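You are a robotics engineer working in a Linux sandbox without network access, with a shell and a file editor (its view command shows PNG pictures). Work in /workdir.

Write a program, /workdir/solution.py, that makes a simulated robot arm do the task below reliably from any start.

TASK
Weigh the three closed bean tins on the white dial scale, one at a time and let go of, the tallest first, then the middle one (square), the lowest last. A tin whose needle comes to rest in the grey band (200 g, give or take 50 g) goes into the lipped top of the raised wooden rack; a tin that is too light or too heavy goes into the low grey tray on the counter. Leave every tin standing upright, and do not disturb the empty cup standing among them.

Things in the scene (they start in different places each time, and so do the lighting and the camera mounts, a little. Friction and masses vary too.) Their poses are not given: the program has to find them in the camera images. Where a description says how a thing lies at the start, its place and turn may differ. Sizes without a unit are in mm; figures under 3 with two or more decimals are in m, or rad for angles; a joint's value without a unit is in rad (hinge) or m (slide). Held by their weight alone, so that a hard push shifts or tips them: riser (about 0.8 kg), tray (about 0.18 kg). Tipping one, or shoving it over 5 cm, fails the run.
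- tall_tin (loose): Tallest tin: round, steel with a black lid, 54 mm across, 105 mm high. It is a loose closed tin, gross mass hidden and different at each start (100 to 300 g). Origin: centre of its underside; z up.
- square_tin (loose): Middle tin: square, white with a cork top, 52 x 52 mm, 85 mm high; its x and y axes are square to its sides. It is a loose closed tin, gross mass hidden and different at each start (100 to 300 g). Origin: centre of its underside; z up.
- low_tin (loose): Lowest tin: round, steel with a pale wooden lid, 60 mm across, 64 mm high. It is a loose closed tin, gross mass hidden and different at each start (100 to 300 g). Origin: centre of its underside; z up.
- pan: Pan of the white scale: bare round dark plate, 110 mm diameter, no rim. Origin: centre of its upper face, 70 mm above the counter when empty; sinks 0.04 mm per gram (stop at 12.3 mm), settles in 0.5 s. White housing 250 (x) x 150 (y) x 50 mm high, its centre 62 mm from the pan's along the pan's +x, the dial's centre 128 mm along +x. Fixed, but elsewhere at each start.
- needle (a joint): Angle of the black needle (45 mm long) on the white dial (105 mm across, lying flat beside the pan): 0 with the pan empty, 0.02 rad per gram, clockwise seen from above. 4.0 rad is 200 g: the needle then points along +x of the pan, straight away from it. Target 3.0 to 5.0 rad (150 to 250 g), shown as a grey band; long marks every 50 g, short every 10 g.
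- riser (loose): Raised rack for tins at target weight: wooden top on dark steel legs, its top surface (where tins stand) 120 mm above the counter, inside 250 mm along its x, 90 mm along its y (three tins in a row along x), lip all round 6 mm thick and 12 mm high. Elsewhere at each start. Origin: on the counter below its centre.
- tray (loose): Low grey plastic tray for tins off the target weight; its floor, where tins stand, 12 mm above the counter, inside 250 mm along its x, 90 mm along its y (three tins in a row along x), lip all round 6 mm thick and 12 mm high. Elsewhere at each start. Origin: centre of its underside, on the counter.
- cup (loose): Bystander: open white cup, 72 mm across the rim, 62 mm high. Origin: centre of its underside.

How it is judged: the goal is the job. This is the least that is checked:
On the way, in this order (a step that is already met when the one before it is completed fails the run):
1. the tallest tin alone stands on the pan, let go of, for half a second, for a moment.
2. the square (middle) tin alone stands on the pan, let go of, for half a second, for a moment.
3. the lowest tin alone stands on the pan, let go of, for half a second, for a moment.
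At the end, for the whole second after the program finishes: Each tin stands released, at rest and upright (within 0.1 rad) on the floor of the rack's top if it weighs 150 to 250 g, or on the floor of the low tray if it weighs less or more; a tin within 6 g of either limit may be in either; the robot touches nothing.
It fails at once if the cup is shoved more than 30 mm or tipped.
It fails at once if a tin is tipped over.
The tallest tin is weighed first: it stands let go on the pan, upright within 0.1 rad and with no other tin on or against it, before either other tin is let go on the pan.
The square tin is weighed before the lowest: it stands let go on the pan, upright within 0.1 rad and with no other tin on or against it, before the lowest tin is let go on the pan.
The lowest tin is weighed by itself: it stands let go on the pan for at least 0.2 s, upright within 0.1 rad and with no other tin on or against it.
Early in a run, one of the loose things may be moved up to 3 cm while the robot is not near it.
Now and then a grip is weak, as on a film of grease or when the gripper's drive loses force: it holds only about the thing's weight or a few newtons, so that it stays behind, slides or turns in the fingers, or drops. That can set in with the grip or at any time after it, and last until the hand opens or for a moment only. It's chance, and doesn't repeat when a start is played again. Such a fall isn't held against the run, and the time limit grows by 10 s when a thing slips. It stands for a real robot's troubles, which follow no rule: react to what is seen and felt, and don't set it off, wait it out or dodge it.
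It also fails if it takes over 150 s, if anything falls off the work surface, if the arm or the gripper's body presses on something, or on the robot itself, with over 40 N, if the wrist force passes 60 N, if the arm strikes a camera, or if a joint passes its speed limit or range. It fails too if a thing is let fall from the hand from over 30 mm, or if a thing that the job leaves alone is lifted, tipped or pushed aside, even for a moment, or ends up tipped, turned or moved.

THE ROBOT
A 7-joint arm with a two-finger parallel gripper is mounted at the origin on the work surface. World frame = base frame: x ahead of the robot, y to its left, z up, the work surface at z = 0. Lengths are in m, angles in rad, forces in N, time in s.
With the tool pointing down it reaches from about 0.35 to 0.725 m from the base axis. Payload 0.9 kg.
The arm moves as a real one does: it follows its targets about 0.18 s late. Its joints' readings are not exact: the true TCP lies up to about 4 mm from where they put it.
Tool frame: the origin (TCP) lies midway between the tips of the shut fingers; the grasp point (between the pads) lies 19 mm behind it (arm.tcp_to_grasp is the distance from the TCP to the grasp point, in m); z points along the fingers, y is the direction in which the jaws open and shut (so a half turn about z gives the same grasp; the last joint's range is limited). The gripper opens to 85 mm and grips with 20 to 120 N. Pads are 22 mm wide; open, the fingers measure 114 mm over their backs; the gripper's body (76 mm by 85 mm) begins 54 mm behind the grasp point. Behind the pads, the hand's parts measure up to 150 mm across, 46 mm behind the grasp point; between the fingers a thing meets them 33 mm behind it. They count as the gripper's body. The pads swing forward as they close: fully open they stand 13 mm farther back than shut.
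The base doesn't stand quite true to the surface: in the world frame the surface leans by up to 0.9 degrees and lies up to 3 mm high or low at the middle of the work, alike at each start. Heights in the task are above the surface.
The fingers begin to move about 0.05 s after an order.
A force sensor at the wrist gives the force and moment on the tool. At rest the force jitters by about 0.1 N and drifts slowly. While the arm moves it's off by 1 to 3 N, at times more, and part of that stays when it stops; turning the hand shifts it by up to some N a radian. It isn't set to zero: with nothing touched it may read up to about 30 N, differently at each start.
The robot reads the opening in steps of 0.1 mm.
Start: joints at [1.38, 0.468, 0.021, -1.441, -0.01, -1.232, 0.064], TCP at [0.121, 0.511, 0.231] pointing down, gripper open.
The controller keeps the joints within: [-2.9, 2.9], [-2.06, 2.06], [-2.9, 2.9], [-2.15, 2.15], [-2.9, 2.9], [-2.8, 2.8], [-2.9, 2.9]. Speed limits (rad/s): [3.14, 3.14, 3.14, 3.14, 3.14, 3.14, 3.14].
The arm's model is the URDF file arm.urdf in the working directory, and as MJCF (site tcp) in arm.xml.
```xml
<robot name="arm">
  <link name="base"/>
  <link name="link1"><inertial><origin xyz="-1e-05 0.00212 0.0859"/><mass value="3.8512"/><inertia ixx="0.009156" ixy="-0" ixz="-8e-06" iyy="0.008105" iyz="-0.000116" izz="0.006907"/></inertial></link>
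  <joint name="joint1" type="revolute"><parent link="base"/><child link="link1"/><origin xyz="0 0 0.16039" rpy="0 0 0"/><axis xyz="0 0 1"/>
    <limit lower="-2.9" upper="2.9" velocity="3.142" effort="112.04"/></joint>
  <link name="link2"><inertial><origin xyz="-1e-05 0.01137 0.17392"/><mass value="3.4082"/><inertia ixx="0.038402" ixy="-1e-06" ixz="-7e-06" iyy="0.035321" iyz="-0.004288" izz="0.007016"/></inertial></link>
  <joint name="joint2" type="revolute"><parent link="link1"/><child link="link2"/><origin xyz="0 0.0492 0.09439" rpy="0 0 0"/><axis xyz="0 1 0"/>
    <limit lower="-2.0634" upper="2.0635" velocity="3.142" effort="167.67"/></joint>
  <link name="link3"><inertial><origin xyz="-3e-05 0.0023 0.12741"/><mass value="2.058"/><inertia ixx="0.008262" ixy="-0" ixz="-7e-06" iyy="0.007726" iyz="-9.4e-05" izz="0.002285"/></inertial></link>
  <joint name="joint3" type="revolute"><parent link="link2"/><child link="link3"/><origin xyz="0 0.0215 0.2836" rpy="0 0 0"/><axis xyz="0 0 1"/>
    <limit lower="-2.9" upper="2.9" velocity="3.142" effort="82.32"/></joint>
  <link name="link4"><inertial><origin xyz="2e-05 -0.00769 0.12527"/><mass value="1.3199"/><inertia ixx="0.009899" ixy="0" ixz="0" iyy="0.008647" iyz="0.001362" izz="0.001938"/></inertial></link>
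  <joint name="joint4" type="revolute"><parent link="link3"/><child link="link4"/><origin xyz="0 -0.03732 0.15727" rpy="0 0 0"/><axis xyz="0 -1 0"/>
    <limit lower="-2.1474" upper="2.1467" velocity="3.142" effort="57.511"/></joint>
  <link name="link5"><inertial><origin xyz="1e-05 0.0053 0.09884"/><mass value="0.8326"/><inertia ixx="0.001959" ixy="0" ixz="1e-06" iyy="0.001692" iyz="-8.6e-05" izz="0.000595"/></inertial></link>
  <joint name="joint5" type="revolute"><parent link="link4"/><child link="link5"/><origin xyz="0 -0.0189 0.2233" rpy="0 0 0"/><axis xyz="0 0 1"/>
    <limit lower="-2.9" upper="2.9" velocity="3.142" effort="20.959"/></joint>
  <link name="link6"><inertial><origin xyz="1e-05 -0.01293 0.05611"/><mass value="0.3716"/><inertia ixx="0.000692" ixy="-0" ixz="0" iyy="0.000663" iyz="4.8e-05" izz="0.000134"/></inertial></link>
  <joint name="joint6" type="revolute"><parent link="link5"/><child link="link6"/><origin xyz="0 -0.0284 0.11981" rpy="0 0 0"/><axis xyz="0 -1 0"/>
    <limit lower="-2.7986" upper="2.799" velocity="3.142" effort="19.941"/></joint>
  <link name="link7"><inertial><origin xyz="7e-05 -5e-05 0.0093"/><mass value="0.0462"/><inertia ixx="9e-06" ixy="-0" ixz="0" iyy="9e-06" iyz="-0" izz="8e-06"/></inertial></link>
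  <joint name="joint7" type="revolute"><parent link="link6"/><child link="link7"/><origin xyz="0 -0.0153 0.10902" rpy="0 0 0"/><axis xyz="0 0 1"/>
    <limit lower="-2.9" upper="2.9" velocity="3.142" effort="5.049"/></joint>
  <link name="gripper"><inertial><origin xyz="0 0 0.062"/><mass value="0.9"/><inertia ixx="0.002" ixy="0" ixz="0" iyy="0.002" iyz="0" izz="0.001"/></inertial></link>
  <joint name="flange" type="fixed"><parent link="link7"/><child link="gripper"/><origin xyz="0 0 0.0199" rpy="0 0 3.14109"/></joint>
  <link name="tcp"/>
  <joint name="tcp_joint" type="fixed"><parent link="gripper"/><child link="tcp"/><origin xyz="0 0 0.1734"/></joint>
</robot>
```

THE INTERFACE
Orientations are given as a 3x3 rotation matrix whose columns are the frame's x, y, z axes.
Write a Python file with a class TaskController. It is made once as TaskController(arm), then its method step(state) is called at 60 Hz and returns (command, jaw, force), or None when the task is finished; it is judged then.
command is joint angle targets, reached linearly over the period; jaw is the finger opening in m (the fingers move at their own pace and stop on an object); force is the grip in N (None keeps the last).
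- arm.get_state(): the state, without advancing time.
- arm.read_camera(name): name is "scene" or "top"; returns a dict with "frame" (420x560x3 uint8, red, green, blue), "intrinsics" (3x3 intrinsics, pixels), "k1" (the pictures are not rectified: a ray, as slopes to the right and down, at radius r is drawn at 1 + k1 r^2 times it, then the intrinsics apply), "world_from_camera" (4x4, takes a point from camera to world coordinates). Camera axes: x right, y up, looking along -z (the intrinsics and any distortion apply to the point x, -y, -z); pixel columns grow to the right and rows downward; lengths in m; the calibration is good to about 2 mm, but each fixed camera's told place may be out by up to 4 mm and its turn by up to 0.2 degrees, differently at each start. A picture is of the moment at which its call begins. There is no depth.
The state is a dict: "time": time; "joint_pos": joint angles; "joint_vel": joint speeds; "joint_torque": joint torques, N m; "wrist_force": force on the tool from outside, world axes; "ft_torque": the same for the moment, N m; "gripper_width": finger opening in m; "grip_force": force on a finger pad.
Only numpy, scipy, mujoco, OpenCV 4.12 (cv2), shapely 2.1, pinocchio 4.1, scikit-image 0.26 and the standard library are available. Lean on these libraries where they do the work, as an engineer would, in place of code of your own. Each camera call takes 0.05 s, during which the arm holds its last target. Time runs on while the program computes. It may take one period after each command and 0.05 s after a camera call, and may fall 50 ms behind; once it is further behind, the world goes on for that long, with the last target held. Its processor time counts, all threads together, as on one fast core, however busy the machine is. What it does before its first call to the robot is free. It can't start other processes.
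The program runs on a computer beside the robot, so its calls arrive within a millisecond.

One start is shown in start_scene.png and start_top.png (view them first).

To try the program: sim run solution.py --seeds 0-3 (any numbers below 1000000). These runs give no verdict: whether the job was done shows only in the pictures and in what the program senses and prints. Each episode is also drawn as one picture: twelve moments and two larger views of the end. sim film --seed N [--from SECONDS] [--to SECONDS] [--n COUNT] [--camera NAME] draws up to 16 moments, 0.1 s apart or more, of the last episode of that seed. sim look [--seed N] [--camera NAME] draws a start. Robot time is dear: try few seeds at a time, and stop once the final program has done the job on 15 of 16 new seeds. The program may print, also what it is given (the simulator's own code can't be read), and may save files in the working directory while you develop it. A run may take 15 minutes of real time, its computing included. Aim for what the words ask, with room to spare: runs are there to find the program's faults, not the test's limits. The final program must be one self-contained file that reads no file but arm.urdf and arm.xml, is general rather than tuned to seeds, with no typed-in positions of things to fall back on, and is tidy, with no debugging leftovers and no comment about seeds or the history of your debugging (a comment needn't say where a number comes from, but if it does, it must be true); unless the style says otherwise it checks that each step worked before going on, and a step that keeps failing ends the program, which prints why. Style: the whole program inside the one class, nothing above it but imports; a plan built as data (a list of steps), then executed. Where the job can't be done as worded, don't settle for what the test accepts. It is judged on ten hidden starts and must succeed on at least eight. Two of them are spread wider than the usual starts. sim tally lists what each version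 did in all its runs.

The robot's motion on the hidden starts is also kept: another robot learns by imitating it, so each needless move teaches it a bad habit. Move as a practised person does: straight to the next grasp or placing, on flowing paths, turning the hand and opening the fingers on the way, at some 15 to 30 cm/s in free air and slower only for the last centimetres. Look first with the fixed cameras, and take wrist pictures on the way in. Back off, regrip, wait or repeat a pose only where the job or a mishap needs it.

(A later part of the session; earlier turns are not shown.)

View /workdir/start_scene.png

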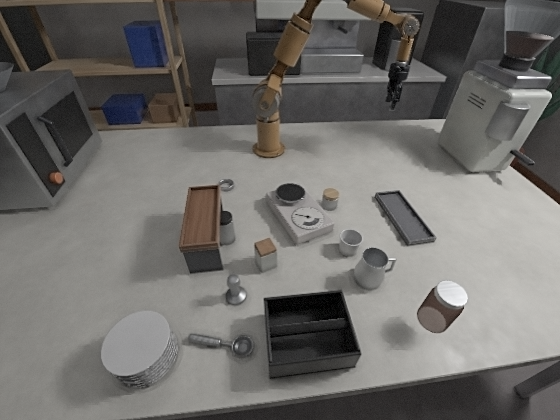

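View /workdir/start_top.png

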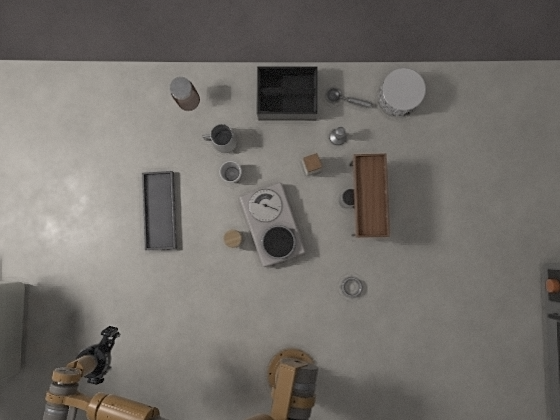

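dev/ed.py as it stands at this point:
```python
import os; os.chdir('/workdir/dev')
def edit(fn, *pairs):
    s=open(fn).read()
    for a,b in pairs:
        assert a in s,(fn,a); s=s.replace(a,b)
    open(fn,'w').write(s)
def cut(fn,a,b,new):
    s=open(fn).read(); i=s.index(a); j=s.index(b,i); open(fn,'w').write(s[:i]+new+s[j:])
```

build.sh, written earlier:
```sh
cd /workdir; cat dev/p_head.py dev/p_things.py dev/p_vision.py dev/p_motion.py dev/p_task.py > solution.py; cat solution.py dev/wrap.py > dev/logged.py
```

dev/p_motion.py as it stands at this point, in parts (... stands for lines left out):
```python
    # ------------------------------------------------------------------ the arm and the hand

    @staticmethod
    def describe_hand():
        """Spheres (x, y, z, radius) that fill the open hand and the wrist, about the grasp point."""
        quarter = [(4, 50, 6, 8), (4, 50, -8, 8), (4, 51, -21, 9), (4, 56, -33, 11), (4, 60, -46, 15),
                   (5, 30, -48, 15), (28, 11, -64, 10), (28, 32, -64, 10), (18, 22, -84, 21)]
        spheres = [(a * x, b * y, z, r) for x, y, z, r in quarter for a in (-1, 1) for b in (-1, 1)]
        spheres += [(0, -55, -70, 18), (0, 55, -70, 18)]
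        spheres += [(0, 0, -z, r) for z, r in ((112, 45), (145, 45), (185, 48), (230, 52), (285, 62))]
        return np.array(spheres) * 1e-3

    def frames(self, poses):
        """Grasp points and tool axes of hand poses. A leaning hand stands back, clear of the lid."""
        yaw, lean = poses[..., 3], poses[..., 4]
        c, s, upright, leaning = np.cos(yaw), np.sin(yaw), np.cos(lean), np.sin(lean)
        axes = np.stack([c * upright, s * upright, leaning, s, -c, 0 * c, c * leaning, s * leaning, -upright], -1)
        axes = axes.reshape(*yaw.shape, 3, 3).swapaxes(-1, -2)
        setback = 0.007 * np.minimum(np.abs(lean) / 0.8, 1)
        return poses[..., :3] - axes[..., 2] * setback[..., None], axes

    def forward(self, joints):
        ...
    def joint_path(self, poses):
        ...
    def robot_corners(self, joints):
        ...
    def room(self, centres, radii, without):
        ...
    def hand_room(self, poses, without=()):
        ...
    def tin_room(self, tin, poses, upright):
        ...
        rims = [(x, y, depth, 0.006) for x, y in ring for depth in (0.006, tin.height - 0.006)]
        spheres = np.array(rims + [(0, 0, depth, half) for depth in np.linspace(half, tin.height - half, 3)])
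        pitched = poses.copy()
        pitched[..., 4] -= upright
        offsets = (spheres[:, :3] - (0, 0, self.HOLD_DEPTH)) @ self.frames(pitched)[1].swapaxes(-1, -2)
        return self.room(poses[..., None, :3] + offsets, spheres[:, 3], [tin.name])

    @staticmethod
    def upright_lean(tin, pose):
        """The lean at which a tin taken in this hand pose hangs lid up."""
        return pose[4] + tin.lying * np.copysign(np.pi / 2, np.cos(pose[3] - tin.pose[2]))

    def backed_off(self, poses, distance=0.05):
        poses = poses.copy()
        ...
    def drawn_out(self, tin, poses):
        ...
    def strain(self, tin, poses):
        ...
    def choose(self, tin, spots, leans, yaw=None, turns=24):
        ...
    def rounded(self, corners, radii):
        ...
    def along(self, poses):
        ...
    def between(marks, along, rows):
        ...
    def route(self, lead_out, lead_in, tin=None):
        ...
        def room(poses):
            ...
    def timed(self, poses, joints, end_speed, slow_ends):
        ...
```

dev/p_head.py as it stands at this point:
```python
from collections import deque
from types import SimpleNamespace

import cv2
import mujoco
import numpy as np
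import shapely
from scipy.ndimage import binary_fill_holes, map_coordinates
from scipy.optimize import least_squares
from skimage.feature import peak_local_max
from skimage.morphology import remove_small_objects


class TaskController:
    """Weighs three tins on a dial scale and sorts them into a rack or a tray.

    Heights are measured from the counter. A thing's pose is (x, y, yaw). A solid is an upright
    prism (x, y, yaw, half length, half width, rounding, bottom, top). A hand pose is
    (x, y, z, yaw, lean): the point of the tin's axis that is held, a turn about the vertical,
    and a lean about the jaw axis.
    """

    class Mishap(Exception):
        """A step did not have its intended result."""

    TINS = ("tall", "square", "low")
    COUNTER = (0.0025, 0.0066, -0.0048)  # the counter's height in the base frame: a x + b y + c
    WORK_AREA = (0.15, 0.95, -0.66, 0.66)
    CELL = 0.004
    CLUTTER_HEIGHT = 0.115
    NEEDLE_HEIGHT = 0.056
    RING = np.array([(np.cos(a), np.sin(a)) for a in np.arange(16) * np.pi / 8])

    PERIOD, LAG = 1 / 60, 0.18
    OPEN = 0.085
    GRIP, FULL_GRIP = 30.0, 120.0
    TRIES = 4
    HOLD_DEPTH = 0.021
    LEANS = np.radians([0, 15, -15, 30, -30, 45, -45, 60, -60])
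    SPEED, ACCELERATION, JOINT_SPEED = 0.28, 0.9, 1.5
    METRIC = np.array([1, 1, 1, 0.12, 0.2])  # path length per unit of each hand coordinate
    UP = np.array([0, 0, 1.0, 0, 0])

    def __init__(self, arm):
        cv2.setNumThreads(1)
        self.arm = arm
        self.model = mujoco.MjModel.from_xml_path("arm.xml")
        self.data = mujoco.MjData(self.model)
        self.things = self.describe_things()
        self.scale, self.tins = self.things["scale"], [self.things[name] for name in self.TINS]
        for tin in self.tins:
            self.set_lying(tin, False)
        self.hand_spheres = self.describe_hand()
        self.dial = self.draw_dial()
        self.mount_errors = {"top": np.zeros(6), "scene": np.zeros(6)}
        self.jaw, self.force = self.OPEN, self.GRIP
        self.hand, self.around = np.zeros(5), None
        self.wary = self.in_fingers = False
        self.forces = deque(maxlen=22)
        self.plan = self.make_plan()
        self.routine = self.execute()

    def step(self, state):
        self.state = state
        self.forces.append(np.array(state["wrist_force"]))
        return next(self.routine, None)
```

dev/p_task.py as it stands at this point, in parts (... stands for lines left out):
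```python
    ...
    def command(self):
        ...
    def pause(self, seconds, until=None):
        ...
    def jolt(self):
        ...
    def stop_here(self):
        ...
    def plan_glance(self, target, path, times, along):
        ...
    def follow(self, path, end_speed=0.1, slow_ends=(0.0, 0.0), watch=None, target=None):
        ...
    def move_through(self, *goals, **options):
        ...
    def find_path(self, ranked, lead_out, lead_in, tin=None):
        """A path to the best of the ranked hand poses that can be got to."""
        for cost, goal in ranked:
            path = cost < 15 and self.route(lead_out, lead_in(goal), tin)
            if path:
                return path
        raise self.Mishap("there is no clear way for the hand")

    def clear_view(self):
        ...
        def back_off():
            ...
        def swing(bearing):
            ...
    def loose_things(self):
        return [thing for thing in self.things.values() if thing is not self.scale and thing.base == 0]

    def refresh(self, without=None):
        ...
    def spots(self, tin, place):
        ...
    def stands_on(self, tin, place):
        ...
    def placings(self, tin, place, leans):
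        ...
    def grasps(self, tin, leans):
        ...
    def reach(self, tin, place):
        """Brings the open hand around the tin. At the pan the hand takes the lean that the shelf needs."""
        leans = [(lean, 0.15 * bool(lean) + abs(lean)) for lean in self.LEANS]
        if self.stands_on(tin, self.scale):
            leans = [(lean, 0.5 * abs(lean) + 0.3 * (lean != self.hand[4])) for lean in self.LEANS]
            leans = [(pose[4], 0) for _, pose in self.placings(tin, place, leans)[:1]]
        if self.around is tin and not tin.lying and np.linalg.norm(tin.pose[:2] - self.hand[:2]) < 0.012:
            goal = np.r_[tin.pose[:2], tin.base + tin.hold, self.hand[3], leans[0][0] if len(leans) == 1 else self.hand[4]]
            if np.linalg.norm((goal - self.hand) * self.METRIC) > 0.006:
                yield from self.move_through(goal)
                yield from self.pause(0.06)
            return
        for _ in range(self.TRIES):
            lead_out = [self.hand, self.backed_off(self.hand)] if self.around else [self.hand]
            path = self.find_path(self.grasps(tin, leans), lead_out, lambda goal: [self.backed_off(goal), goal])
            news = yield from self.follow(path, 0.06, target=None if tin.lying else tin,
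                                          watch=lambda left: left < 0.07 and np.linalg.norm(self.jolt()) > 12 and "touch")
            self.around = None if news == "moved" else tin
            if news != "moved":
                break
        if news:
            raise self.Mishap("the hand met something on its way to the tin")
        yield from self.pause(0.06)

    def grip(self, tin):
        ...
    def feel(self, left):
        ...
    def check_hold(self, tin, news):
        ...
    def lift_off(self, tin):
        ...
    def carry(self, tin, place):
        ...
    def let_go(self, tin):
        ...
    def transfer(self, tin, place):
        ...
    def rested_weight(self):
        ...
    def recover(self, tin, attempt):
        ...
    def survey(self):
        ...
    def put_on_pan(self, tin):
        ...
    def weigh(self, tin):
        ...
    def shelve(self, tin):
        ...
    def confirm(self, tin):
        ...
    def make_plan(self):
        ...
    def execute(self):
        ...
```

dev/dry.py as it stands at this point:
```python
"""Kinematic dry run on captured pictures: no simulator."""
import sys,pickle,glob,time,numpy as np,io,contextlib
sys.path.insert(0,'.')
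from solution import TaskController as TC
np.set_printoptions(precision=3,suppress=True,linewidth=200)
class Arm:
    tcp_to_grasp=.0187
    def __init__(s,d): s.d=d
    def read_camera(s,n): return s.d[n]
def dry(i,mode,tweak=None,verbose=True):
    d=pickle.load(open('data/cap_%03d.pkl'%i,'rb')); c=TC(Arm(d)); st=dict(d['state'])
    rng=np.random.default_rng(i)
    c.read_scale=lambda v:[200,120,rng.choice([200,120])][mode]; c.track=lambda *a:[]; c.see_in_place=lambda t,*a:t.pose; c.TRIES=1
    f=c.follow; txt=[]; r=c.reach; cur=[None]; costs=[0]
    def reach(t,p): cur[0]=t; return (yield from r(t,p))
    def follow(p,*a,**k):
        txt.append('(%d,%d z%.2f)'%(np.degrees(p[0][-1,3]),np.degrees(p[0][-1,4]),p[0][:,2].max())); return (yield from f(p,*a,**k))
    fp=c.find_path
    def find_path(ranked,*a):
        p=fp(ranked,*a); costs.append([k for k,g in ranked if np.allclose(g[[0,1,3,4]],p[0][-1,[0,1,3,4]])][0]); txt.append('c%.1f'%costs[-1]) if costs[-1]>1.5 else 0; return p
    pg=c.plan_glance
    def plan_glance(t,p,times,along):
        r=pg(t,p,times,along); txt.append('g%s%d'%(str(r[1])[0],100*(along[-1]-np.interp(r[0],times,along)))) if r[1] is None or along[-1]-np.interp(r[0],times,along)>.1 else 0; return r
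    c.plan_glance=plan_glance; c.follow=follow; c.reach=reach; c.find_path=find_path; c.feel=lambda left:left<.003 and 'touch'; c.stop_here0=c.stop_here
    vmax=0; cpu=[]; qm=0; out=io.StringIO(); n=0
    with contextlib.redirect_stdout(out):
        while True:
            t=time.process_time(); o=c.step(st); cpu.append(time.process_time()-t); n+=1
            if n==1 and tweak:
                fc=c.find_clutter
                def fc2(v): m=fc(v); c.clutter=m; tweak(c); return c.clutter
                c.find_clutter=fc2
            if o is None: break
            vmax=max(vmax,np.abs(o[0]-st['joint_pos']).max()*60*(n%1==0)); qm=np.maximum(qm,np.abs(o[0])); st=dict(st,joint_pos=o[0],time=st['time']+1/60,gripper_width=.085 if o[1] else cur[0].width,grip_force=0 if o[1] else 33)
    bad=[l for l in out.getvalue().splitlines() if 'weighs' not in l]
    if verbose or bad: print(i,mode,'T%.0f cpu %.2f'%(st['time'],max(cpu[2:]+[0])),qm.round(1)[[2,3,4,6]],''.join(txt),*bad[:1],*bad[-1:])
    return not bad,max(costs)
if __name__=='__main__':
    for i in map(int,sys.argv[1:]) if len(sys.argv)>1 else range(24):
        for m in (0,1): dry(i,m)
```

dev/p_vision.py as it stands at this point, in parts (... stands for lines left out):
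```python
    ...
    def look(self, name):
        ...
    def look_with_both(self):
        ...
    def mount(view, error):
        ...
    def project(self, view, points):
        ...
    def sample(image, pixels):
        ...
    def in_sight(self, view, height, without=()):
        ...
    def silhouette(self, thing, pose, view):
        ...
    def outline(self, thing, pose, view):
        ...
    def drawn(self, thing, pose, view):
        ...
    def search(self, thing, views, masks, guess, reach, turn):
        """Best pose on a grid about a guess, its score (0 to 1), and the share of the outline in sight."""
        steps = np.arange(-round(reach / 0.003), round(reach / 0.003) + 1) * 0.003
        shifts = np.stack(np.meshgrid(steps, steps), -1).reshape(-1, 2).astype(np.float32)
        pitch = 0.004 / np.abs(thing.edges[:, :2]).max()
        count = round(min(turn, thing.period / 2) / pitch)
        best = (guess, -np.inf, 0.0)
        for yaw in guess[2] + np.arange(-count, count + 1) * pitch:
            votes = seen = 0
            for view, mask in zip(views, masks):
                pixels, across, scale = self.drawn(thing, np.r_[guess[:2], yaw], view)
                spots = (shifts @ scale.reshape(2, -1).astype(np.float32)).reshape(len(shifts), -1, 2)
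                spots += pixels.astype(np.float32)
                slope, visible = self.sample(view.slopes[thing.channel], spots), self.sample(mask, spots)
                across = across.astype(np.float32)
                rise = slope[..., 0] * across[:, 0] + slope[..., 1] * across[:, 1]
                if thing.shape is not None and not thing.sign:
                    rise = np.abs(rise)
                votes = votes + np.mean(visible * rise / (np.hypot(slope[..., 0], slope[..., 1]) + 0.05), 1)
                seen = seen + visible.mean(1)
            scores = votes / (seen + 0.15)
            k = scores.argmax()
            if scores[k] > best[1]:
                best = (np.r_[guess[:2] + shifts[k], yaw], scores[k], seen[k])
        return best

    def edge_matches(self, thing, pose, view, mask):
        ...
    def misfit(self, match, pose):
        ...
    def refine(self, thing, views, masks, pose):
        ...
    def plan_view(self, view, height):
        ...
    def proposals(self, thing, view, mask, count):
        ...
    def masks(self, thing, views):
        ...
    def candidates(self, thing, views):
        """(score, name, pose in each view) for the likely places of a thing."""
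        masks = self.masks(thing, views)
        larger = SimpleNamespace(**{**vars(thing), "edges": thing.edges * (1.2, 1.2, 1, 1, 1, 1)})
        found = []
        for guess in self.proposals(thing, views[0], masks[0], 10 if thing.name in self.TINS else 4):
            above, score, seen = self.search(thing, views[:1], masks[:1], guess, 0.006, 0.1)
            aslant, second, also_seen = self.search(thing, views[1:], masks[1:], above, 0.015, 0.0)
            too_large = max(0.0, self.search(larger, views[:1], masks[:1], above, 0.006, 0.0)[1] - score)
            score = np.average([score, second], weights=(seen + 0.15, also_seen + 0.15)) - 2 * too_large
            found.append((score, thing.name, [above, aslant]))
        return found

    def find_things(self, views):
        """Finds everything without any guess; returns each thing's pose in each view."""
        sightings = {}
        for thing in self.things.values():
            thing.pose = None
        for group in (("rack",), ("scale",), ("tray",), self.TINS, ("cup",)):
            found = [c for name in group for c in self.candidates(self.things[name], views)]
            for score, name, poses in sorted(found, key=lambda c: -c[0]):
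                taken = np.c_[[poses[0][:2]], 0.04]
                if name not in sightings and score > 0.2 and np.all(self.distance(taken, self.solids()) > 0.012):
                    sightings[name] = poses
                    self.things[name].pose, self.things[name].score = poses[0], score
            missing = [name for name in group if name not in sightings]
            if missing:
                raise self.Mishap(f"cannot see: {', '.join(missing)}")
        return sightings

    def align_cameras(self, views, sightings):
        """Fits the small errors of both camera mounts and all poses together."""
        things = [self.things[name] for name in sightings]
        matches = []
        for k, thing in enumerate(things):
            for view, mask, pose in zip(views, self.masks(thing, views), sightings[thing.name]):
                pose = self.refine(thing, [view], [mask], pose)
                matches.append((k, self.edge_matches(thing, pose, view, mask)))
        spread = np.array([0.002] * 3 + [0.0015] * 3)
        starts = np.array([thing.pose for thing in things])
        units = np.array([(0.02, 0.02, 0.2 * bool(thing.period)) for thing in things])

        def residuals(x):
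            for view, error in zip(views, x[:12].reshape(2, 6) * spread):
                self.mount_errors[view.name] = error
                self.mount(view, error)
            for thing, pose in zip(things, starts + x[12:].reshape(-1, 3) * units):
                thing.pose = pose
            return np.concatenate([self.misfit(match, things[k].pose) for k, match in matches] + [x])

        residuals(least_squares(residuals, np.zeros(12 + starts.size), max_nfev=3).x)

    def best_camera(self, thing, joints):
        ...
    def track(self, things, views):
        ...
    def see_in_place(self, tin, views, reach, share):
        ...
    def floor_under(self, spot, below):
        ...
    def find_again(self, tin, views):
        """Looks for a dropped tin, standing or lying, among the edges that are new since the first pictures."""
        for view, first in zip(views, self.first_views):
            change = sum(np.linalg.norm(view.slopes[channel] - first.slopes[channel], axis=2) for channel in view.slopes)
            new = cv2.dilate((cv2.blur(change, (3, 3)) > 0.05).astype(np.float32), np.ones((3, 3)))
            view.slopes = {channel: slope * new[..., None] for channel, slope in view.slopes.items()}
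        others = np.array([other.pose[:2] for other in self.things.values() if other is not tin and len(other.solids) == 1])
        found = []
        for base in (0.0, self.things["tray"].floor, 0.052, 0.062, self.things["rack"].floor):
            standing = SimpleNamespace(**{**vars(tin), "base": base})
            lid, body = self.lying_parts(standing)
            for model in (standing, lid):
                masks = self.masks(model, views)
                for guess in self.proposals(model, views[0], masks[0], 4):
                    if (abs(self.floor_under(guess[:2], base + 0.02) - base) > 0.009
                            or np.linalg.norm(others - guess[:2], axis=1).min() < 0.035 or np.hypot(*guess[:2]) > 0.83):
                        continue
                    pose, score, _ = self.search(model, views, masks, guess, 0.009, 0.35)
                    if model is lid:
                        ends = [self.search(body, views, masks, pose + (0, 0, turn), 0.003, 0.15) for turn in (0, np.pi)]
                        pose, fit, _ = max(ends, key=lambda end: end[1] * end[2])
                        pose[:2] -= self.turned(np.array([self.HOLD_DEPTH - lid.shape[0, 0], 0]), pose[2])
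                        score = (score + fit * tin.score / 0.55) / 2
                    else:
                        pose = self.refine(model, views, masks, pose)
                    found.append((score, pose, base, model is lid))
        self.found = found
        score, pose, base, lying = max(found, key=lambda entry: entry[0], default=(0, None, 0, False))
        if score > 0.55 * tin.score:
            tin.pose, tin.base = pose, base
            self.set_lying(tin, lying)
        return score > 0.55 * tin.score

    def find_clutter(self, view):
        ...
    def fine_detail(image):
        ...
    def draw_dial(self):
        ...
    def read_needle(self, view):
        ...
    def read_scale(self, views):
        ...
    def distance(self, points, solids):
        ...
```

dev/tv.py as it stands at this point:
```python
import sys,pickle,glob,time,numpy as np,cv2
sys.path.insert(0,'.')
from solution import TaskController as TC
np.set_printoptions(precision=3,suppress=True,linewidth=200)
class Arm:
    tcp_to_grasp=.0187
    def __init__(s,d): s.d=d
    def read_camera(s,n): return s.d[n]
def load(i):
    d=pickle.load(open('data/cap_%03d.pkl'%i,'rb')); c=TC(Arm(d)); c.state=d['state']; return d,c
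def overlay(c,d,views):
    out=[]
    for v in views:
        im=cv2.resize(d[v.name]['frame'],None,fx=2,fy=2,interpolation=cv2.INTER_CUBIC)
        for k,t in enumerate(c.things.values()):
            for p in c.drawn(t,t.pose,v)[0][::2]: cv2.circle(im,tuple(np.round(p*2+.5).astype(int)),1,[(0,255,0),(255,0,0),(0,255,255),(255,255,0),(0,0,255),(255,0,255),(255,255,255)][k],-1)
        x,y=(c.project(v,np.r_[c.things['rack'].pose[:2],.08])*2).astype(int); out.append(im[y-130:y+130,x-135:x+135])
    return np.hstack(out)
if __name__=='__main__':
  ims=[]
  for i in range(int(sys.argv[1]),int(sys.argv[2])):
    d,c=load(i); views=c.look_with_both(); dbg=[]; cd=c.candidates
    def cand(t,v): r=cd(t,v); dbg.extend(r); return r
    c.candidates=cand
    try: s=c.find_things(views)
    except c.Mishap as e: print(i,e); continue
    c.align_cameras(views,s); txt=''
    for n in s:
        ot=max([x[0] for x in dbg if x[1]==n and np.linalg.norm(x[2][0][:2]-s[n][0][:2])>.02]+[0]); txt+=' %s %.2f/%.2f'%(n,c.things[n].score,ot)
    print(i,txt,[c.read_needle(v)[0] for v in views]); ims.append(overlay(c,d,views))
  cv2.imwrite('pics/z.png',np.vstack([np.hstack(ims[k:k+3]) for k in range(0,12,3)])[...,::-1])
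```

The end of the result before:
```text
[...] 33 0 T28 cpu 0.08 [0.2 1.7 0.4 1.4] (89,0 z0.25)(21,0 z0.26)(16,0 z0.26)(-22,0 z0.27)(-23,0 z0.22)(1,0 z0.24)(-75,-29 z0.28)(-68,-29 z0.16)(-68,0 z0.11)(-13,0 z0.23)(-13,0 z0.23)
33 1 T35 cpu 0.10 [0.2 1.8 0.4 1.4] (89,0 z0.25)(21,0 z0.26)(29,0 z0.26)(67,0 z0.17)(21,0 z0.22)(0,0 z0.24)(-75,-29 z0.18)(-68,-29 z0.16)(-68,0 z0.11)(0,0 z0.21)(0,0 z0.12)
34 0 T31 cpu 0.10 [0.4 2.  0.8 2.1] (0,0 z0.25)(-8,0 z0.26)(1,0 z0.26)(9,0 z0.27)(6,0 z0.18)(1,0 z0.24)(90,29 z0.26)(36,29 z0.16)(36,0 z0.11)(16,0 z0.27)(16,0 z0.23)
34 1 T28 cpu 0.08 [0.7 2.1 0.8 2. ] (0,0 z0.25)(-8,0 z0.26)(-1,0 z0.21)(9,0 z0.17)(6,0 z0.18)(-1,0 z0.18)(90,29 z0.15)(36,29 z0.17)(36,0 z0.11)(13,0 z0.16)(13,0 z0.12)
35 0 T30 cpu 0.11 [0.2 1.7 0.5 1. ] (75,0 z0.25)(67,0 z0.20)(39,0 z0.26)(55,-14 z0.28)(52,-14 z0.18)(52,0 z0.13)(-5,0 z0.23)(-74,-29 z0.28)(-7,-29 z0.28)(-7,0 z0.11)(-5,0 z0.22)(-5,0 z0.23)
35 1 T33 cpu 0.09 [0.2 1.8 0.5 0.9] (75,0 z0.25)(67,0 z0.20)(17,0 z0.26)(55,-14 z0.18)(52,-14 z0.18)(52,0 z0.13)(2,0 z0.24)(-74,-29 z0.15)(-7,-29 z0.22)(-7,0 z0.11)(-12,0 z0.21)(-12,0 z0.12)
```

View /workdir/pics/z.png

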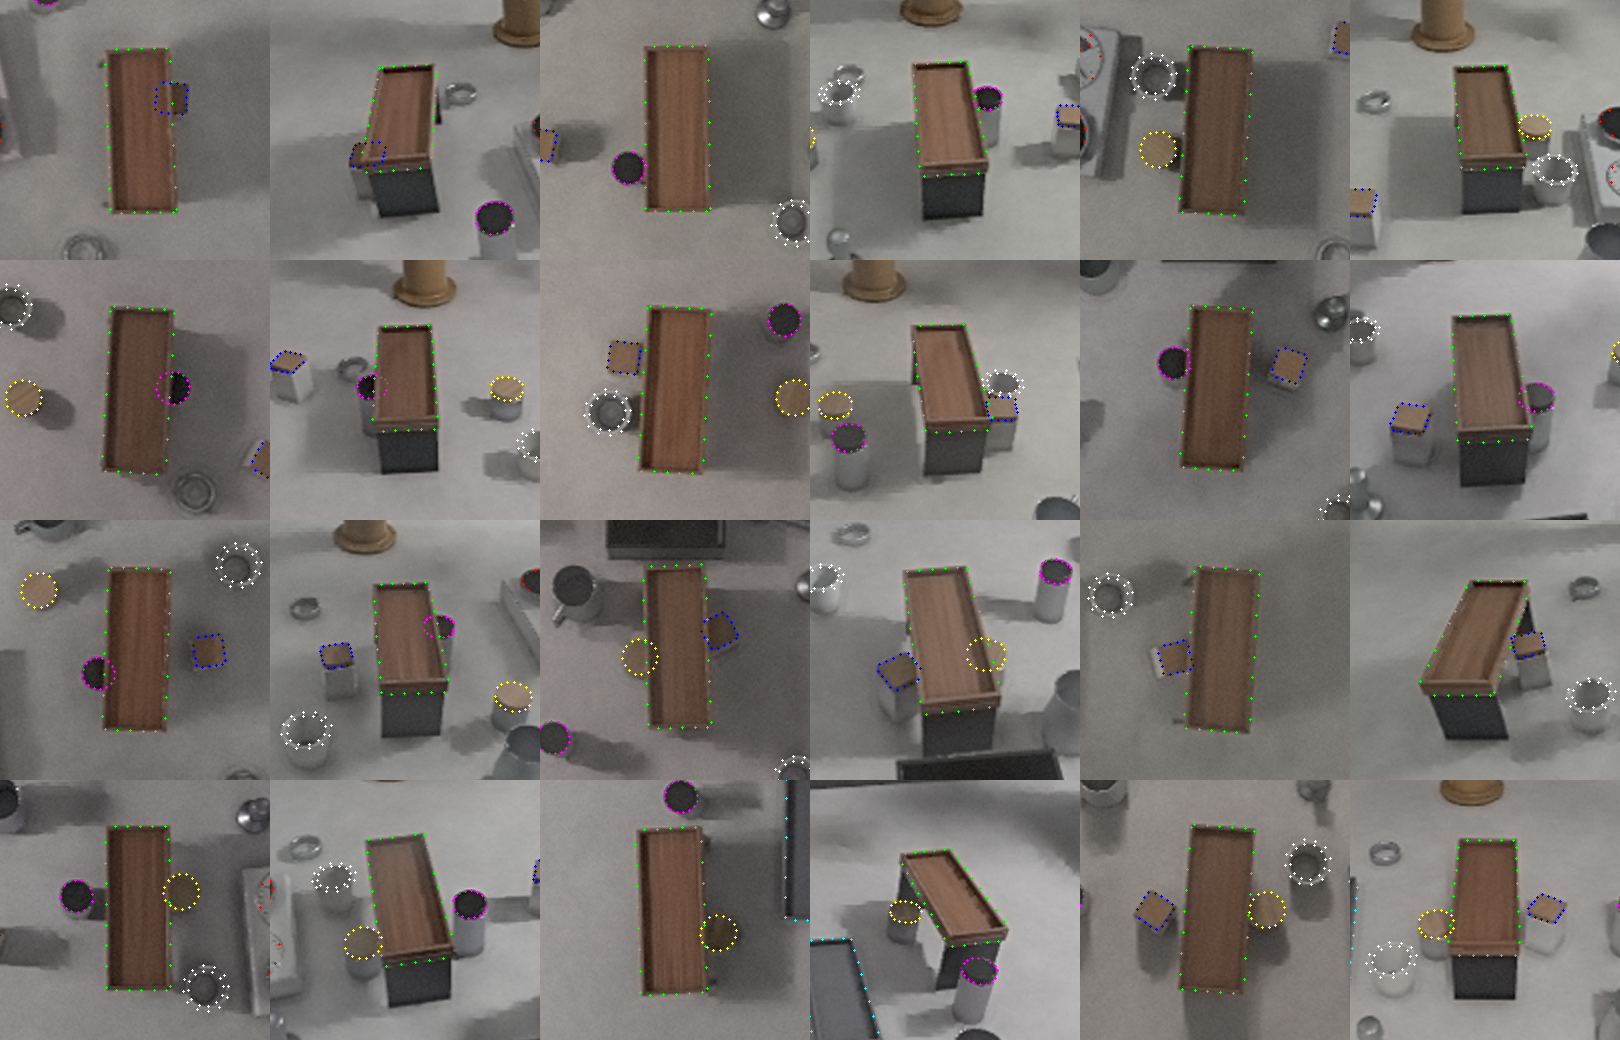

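```bash
cd /workdir; cat > dev/t6.py <<'E'
from tv import *
for i in (31,28,24):
    d,c=load(i); c.forces.append(0); c.stop_here(); list(c.survey()); t=c.things['square']; c.things['tall'].pose=None
    print(i,{n:x.pose.round(3) for n,x in c.things.items() if x.pose is not None})
    for lean in np.radians([0,15,30,45,60,75]):
        poses=np.array([(*t.pose[:2],t.hold,c.wrapped(t.pose[2]+k*np.pi/2,2*np.pi),lean) for k in range(4)])
        out=c.drawn_out(t,poses); empty=np.stack([poses,c.backed_off(poses,.025),c.backed_off(poses),out+.04*c.UP])
        laden=np.stack([out+r*c.UP for r in (.03,.06,.09)]); p,a=c.frames(poses); span=np.linalg.norm(p-.284*a[...,2]-(0,0,.255),axis=-1)
        H=c.hand_room(empty,[t.name])*1e3; T=c.tin_room(t,laden,lean).min(0)*1e3; S=c.strain(t,poses)
        for k in range(4):
            if H[:,k].min()>-12: print('  lean %d yaw %d'%(np.degrees(lean),np.degrees(poses[k,3])),H[:,k].round(0),'tin %.0f span %.3f strain %.1f pull %.0f'%(T[k],span[k],S[k],np.linalg.norm(out[k]-poses[k])*1e3))
for i in (24,27,29,33,9,16):
    d,c=load(i); views=c.look_with_both(); s=c.find_things(views); t=c.things['cup']; t.pose=None; m=c.masks(t,views)
    print(i,[(round(float(sc),2),p[0][:2].round(2).tolist(),round(float(c.search(t,views[:1],m[:1],p[0],0,0)[1]),2),round(float(c.search(t,views[1:],m[1:],p[1],0,0)[1]),2)) for sc,n,p in c.candidates(t,views)], c.read_needle(views[1]))
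E
OMP_NUM_THREADS=1 python dev/t6.py
```

```text
31 {'rack': array([0.675, 0.002, 0.041]), 'scale': array([0.382, 0.416, 0.123]), 'tray': array([ 0.528, -0.332,  0.03 ]), 'low': array([0.668, 0.063, 0.   ]), 'square': array([ 0.708, -0.068,  0.501]), 'cup': array([ 0.465, -0.197,  0.   ])}
  lean 29 yaw 118 [-2.  7.  8. 13.] tin 14 span 0.804 strain 66.8 pull 30
  lean 45 yaw 118 [ 9. 16. 20. 14.] tin 14 span 0.844 strain 140.1 pull 30
  lean 75 yaw 28 [ 6.  4.  1. -7.] tin 13 span 0.517 strain 14.3 pull 60
28 {'rack': array([0.51 , 0.091, 3.106]), 'scale': array([ 0.432, -0.359,  0.1  ]), 'tray': array([0.477, 0.459, 3.063]), 'low': array([ 0.505, -0.103,  0.   ]), 'square': array([ 0.565,  0.177, -0.116]), 'cup': array([0.475, 0.203, 0.   ])}
  lean 0 yaw 83 [-4. 12. 20. 18.] tin 9 span 0.599 strain 11.1 pull 0
  lean 0 yaw -96 [-4. 12. 20. 18.] tin 9 span 0.599 strain 11.1 pull 0
  lean 14 yaw 83 [-11.  -6.   1.   9.] tin 9 span 0.572 strain 20.3 pull 0
  lean 14 yaw -96 [-0. 14. 33. 30.] tin 19 span 0.631 strain 7.2 pull 10
  lean 29 yaw -96 [-0. 13. 35. 31.] tin 19 span 0.666 strain 7.2 pull 10
  lean 45 yaw -96 [-0. 11. 29. 32.] tin 19 span 0.701 strain 7.3 pull 10
  lean 59 yaw -96 [-0.  5. 21. 31.] tin 19 span 0.733 strain 7.6 pull 10
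  lean 75 yaw -96 [-4. -0. -2. 10.] tin 19 span 0.760 strain 23.0 pull 10
24 {'rack': array([ 0.471, -0.24 ,  0.007]), 'scale': array([0.477, 0.03 , 0.214]), 'tray': array([0.441, 0.352, 0.072]), 'low': array([0.712, 0.109, 0.   ]), 'square': array([ 0.525, -0.298, -0.069]), 'cup': array([0.423, 0.19 , 0.   ])}
  lean 14 yaw 86 [-7.  3.  4. 31.] tin 20 span 0.645 strain 14.3 pull 40
  lean 29 yaw 86 [ 6. 13. 17. 32.] tin 20 span 0.681 strain 2.7 pull 40
  lean 45 yaw 86 [ 9. 22. 29. 34.] tin 20 span 0.717 strain 1.2 pull 40
  lean 59 yaw 86 [10. 29. 40. 35.] tin 20 span 0.749 strain 6.5 pull 40
  lean 75 yaw 86 [11. 33. 50. 36.] tin 20 span 0.777 strain 29.4 pull 40
24 [(0.29, [0.42, 0.19], 0.3, 0.27), (0.26, [0.62, 0.06], 0.25, 0.26), (0.16, [0.89, -0.02], 0.16, 0.15), (0.12, [0.45, 0.13], 0.16, 0.08)] (2, np.float32(0.25420588))
27 [(0.28, [0.61, 0.14], 0.32, 0.24), (0.25, [0.5, -0.46], 0.24, 0.26), (0.16, [0.88, 0.09], 0.21, 0.1), (0.11, [0.92, -0.14], 0.17, 0.05)] (104, np.float32(0.09303068))
29 [(0.23, [0.54, 0.44], 0.27, 0.24), (0.28, [0.4, -0.19], 0.3, 0.26), (0.14, [0.92, -0.14], 0.18, 0.1), (0.13, [0.76, -0.14], 0.17, 0.1)] (241, np.float32(0.03591909))
33 [(0.25, [0.47, -0.14], 0.38, 0.11), (0.25, [0.63, -0.28], 0.24, 0.26), (0.18, [0.92, -0.13], 0.23, 0.13), (0.01, [0.77, 0.2], 0.24, 0.07)] (195, np.float32(0.023326725))
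9 [(0.3, [0.42, 0.21], 0.36, 0.24), (0.06, [0.54, 0.45], 0.23, 0.19), (0.18, [0.92, -0.14], 0.24, 0.12), (0.15, [0.88, -0.06], 0.18, 0.11)] (241, np.float32(0.008554243))
16 [(0.3, [0.5, -0.13], 0.35, 0.24), (0.24, [0.53, -0.4], 0.24, 0.24), (0.17, [0.88, -0.04], 0.19, 0.14), (0.14, [0.51, -0.43], 0.15, 0.13)] (313, np.float32(0.21293071))
```

```bash
cd /workdir/dev; python - <<'E'
from ed import *
cut('p_motion.py',"    @staticmethod\n    def describe_hand","    def frames",'''    def describe_hand(self, opening):
        """Spheres (x, y, z, radius) that fill the hand and the wrist, about the grasp point."""
        shut = (self.OPEN - opening) / 2 * 1e3
        quarter = [(4, 38, 6, 8), (4, 50 - shut, shut / 2 - 2, 8), (4, 50 - shut, -12, 8), (4, 51 - shut, -23, 9),
                   (4, 56 - shut, -33, 11), (4, 60 - shut / 2, -46, 15), (5, 30, -48, 15),
                   (28, 11, -64, 10), (28, 32, -64, 10), (18, 22, -84, 21)]
        spheres = [(a * x, b * y, z, r) for x, y, z, r in quarter for a in (-1, 1) for b in (-1, 1)]
        spheres += [(0, -55, -70, 18), (0, 55, -70, 18)]
        spheres += [(0, 0, -z, r) for z, r in ((112, 45), (145, 45), (185, 48), (230, 52), (285, 62))]
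        return np.array(spheres) * 1e-3

''')
edit('p_head.py',("self.describe_hand()","self.describe_hand(self.OPEN)"),("60, -60])","60, -60, 75, -75])"),("from types","from itertools import combinations, product\nfrom types"))
edit('p_task.py',("cost < 15 and","cost < 25 and"),
 ("            path = self.find_path(self.grasps(tin, leans), lead_out, lambda goal: [self.backed_off(goal), goal])\n",
  "            self.jaw, ranked = self.roomiest_grasps(tin, leans)\n            path = self.find_path(ranked, lead_out, lambda goal: [self.backed_off(goal), goal])\n"),
 ("    def reach(",'''    def roomiest_grasps(self, tin, leans):
        """The jaw opening and the ranked hand poses: fully open, unless it is too tight around the tin for that."""
        wide = self.grasps(tin, leans)
        if wide and wide[0][0] > 2:
            opening = tin.width + 0.02
            self.hand_spheres = self.describe_hand(opening)
            narrow = self.grasps(tin, leans)
            self.hand_spheres = self.describe_hand(self.OPEN)
            if narrow[0][0] < wide[0][0] - 1:
                return opening, narrow
        return self.OPEN, wide

    def reach('''),
 ("if thing is not self.scale and thing.base == 0]","\n                if thing is not self.scale and thing.pose is not None and thing.base == 0]"),("values() \n","values()\n"))
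cut('p_vision.py',"    def find_things(","    def align_cameras",'''    def find_things(self, views):
        """Finds everything without any guess; returns each thing's pose in each view."""
        def vacant(pose):
            return np.all(self.distance(np.r_[pose[:2], 0.04], self.solids()) > 0.012)

        def apart(choice):
            return all(np.linalg.norm(a.poses[0][:2] - b.poses[0][:2]) > 0.04 for a, b in combinations(choice, 2))

        sightings = {}
        for thing in self.things.values():
            thing.pose = None
        for group in (("rack",), ("scale",), ("tray",), self.TINS, ("cup",)):
            options = [[found for found in self.candidates(self.things[name], views)
                        if found.score > 0.18 and vacant(found.poses[0])] for name in group]
            best = max(filter(apart, product(*options)), key=lambda choice: sum(found.score for found in choice), default=())
            if not best and group != ("cup",):  # a cup that is not recognised is avoided as clutter
                raise self.Mishap(f"cannot make out all of: {', '.join(group)}")
            for name, found in zip(group, best):
                sightings[name] = found.poses
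                self.things[name].pose, self.things[name].score = found.poses[0], found.score
        return sightings

''')
edit('p_vision.py',("found.append((score, thing.name, [above, aslant]))","found.append(SimpleNamespace(score=score, poses=[above, aslant]))"),
 ('"""(score, name, pose in each view) for the likely places of a thing."""','"""The likely places of a thing, each with its score and its pose in each view."""'),
 ("                votes = votes + np.mean(visible * rise / (np.hypot(slope[..., 0], slope[..., 1]) + 0.05), 1)",
  "                steepness = np.hypot(slope[..., 0], slope[..., 1]) + 1e-6\n                votes = votes + np.mean(visible * rise * (rise / steepness) ** 2 / (steepness + 0.05), 1)"),
 ("others = np.array([other.pose[:2] for other in self.things.values() if other is not tin and len(other.solids) == 1])","others = np.array([other.pose[:2] for other in self.tins if other is not tin])"))
edit('tv.py',("dbg.extend(r)","dbg.extend((x.score,t.name,x.poses) for x in r)"),("[c.read_needle(v)[0] for v in views]","c.read_scale(views)"))
E
cd ..; sh dev/build.sh; OMP_NUM_THREADS=1 python dev/tv.py 0 36 & OMP_NUM_THREADS=1 python dev/dry.py 24 28 31 | cut -c1-330 > /tmp/d.txt; wait; cat /tmp/d.txt
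```

```text
0  rack 0.48/0.16 scale 0.63/0.19 tray 0.59/0.47 tall 0.72/0.51 square 0.45/0.29 low 0.49/0.44 cup 0.32/0.19 313.0
1  rack 0.43/0.16 scale 0.61/0.20 tray 0.53/0.46 tall 0.60/0.35 square 0.37/0.36 low 0.48/0.22 cup 0.40/0.14 313.0
2  rack 0.47/0.16 scale 0.61/0.21 tray 0.58/0.39 tall 0.74/0.35 square 0.45/0.36 low 0.49/0.35 cup 0.39/0.17 0.0
3  rack 0.42/0.17 scale 0.63/0.16 tray 0.59/0.40 tall 0.66/0.32 square 0.40/0.36 low 0.49/0.34 cup 0.41/0.23 313.0
4  rack 0.45/0.15 scale 0.62/0.34 tray 0.59/0.41 tall 0.71/0.37 square 0.47/0.31 low 0.45/0.42 cup 0.36/0.22 0.0
5  rack 0.44/0.15 scale 0.63/0.19 tray 0.53/0.41 tall 0.69/0.42 square 0.43/0.32 low 0.47/0.37 cup 0.43/0.15 313.0
6  rack 0.43/0.15 scale 0.61/0.25 tray 0.54/0.26 tall 0.71/0.34 square 0.36/0.31 low 0.45/0.31 cup 0.45/0.13 0.0
7  rack 0.44/0.16 scale 0.63/0.32 tray 0.48/0.37 tall 0.67/0.37 square 0.46/0.35 low 0.45/0.34 cup 0.42/0.17 0.1622552755129784
8  rack 0.39/0.13 scale 0.60/0.25 tray 0.54/0.34 tall 0.69/0.32 square 0.40/0.28 low 0.44/0.39 cup 0.35/0.15 313.0
9  rack 0.40/0.13 scale 0.59/0.22 tray 0.58/0.41 tall 0.68/0.36 square 0.41/0.35 low 0.47/0.35 cup 0.29/0.19 0.0
10  rack 0.42/0.16 scale 0.57/0.27 tray 0.51/0.31 tall 0.60/0.36 square 0.45/0.34 low 0.46/0.39 cup 0.38/0.18 313.0
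11  rack 0.48/0.17 scale 0.65/0.22 tray 0.53/0.33 tall 0.74/0.31 square 0.43/0.34 low 0.50/0.38 cup 0.37/0.16 313.0
12  rack 0.46/0.16 scale 0.62/0.27 tray 0.55/0.40 tall 0.66/0.32 square 0.43/0.27 low 0.41/0.43 cup 0.43/0.19 0.0
13  rack 0.42/0.15 scale 0.57/0.24 tray 0.57/0.42 tall 0.73/0.31 square 0.41/0.32 low 0.45/0.32 cup 0.35/0.17 0.0
14  rack 0.42/0.15 scale 0.60/0.30 tray 0.44/0.38 tall 0.72/0.33 square 0.43/0.30 low 0.44/0.40 cup 0.30/0.15 0.06907397951761257
15  rack 0.51/0.15 scale 0.62/0.28 tray 0.51/0.40 tall 0.71/0.42 square 0.42/0.31 low 0.48/0.41 cup 0.42/0.20 0.6038256415820636
16  rack 0.43/0.15 scale 0.63/0.21 tray 0.53/0.36 tall 0.72/0.31 square 0.43/0.28 low 0.44/0.39 cup 0.28/0.22 313.0
17  rack 0.40/0.16 scale 0.64/0.23 tray 0.58/0.32 tall 0.72/0.36 square 0.44/0.30 low 0.45/0.44 cup 0.34/0.16 0.0
18  rack 0.43/0.14 scale 0.61/0.17 tray 0.48/0.33 tall 0.71/0.45 square 0.43/0.25 low 0.42/0.37 cup 0.55/0.21 313.0
19  rack 0.47/0.17 scale 0.59/0.25 tray 0.58/0.46 tall 0.71/0.31 square 0.41/0.34 low 0.45/0.29 cup 0.46/0.13 0.03140916757687986
20  rack 0.43/0.15 scale 0.62/0.24 tray 0.62/0.34 tall 0.74/0.38 square 0.43/0.30 low 0.43/0.40 cup 0.29/0.23 312.99999999999994
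21  rack 0.45/0.15 scale 0.67/0.21 tray 0.62/0.31 tall 0.70/0.30 square 0.44/0.32 low 0.43/0.34 cup 0.35/0.19 313.0
22  rack 0.40/0.14 scale 0.63/0.20 tray 0.59/0.35 tall 0.69/0.40 square 0.36/0.30 low 0.42/0.31 cup 0.40/0.23 0.0
23  rack 0.43/0.14 scale 0.63/0.17 tray 0.47/0.28 tall 0.68/0.35 square 0.43/0.33 low 0.47/0.33 cup 0.50/0.15 1.0
24  rack 0.44/0.15 scale 0.62/0.18 tray 0.65/0.31 tall 0.72/0.29 square 0.33/0.33 low 0.45/0.32 cup 0.28/0.23 0.0
25  rack 0.47/0.16 scale 0.64/0.31 tray 0.56/0.31 tall 0.72/0.43 square 0.44/0.37 low 0.45/0.41 cup 0.39/0.13 313.0
26  rack 0.41/0.14 scale 0.63/0.24 tray 0.56/0.35 tall 0.72/0.41 square 0.44/0.32 low 0.43/0.33 cup 0.52/0.23 0.0
27  rack 0.44/0.14 scale 0.65/0.20 tray 0.61/0.26 tall 0.62/0.34 square 0.43/0.32 low 0.48/0.39 cup 0.27/0.23 313.0
28  rack 0.44/0.17 scale 0.65/0.21 tray 0.63/0.29 tall 0.67/0.30 square 0.39/0.28 low 0.45/0.37 cup 0.37/0.17 0.0
29  rack 0.41/0.16 scale 0.58/0.28 tray 0.58/0.28 tall 0.66/0.44 square 0.46/0.33 low 0.41/0.39 cup 0.27/0.19 313.0
30  rack 0.44/0.14 scale 0.59/0.29 tray 0.59/0.26 tall 0.64/0.35 square 0.42/0.36 low 0.45/0.29 cup 0.40/0.20 313.0
31  rack 0.37/0.14 scale 0.60/0.25 tray 0.46/0.39 tall 0.69/0.34 square 0.35/0.32 low 0.35/0.32 cup 0.38/0.19 313.0
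32  rack 0.41/0.15 scale 0.59/0.22 tray 0.61/0.29 tall 0.72/0.37 square 0.40/0.33 low 0.45/0.28 cup 0.38/0.15 313.0
33  rack 0.39/0.15 scale 0.64/0.34 tray 0.65/0.36 tall 0.72/0.31 square 0.43/0.27 low 0.36/0.43 cup 0.23/0.16 0.0
34  rack 0.44/0.15 scale 0.63/0.21 tray 0.57/0.32 tall 0.57/0.34 square 0.41/0.26 low 0.41/0.39 cup 0.36/0.21 313.0
35  rack 0.44/0.14 scale 0.63/0.30 tray 0.63/0.34 tall 0.73/0.28 square 0.44/0.30 low 0.42/0.32 cup 0.32/0.14 0.5135608835567611
24 0 T30 cpu 0.13 [0.3 1.8 0.6 1.2] (44,0 z0.25)(42,0 z0.20)(30,0 z0.26)(-98,-45 z0.28)(-47,-45 z0.32)(-47,0 z0.13)(0,0 z0.31)(0,0 z0.26)(-2,0 z0.16)(0,0 z0.29)(0,0 z0.23)
24 1 T30 cpu 0.09 [0.3 1.8 1.  2.3] (44,0 z0.25)(42,0 z0.20)(34,0 z0.20)(81,45 z0.17)(72,45 z0.24)(72,0 z0.13)(4,0 z0.20)(0,0 z0.16)(-2,0 z0.16)(4,0 z0.17)(4,0 z0.12)
28 0 T31 cpu 0.19 [0.2 1.9 0.3 0.9] (44,0 z0.25)(5,0 z0.20)(12,0 z0.26)c3.4(83,-14 z0.28)(5,-14 z0.32)(5,0 z0.13)(-2,0 z0.23)(0,0 z0.26)(-9,0 z0.16)(-2,0 z0.27)(-2,0 z0.23)
28 1 T36 cpu 0.15 [0.2 1.9 0.3 1.5] (44,0 z0.25)(5,0 z0.20)(10,0 z0.26)c3.4(83,-14 z0.17)(5,-14 z0.24)(85,-14 z0.24)(30,0 z0.18)(5,0 z0.16)(5,14 z0.11)c3.7(-19,14 z0.21)(-19,14 z0.12)
31 0 T10 cpu 0.09 [0.1 1.7 0.2 0.9] (75,0 z0.25)(67,0 z0.20)(67,14 z0.15)(47,14 z0.25) 9.7 s, put_on_pan (square tin): there is no clear way for the hand. Giving up: put_on_pan (square tin) failed 1 times.
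31 1 T10 cpu 0.13 [0.2 1.6 0.1 0.9] (75,0 z0.25)(67,0 z0.20)(16,0 z0.26) 10.3 s, put_on_pan (square tin): there is no clear way for the hand. Giving up: put_on_pan (square tin) failed 1 times.
```

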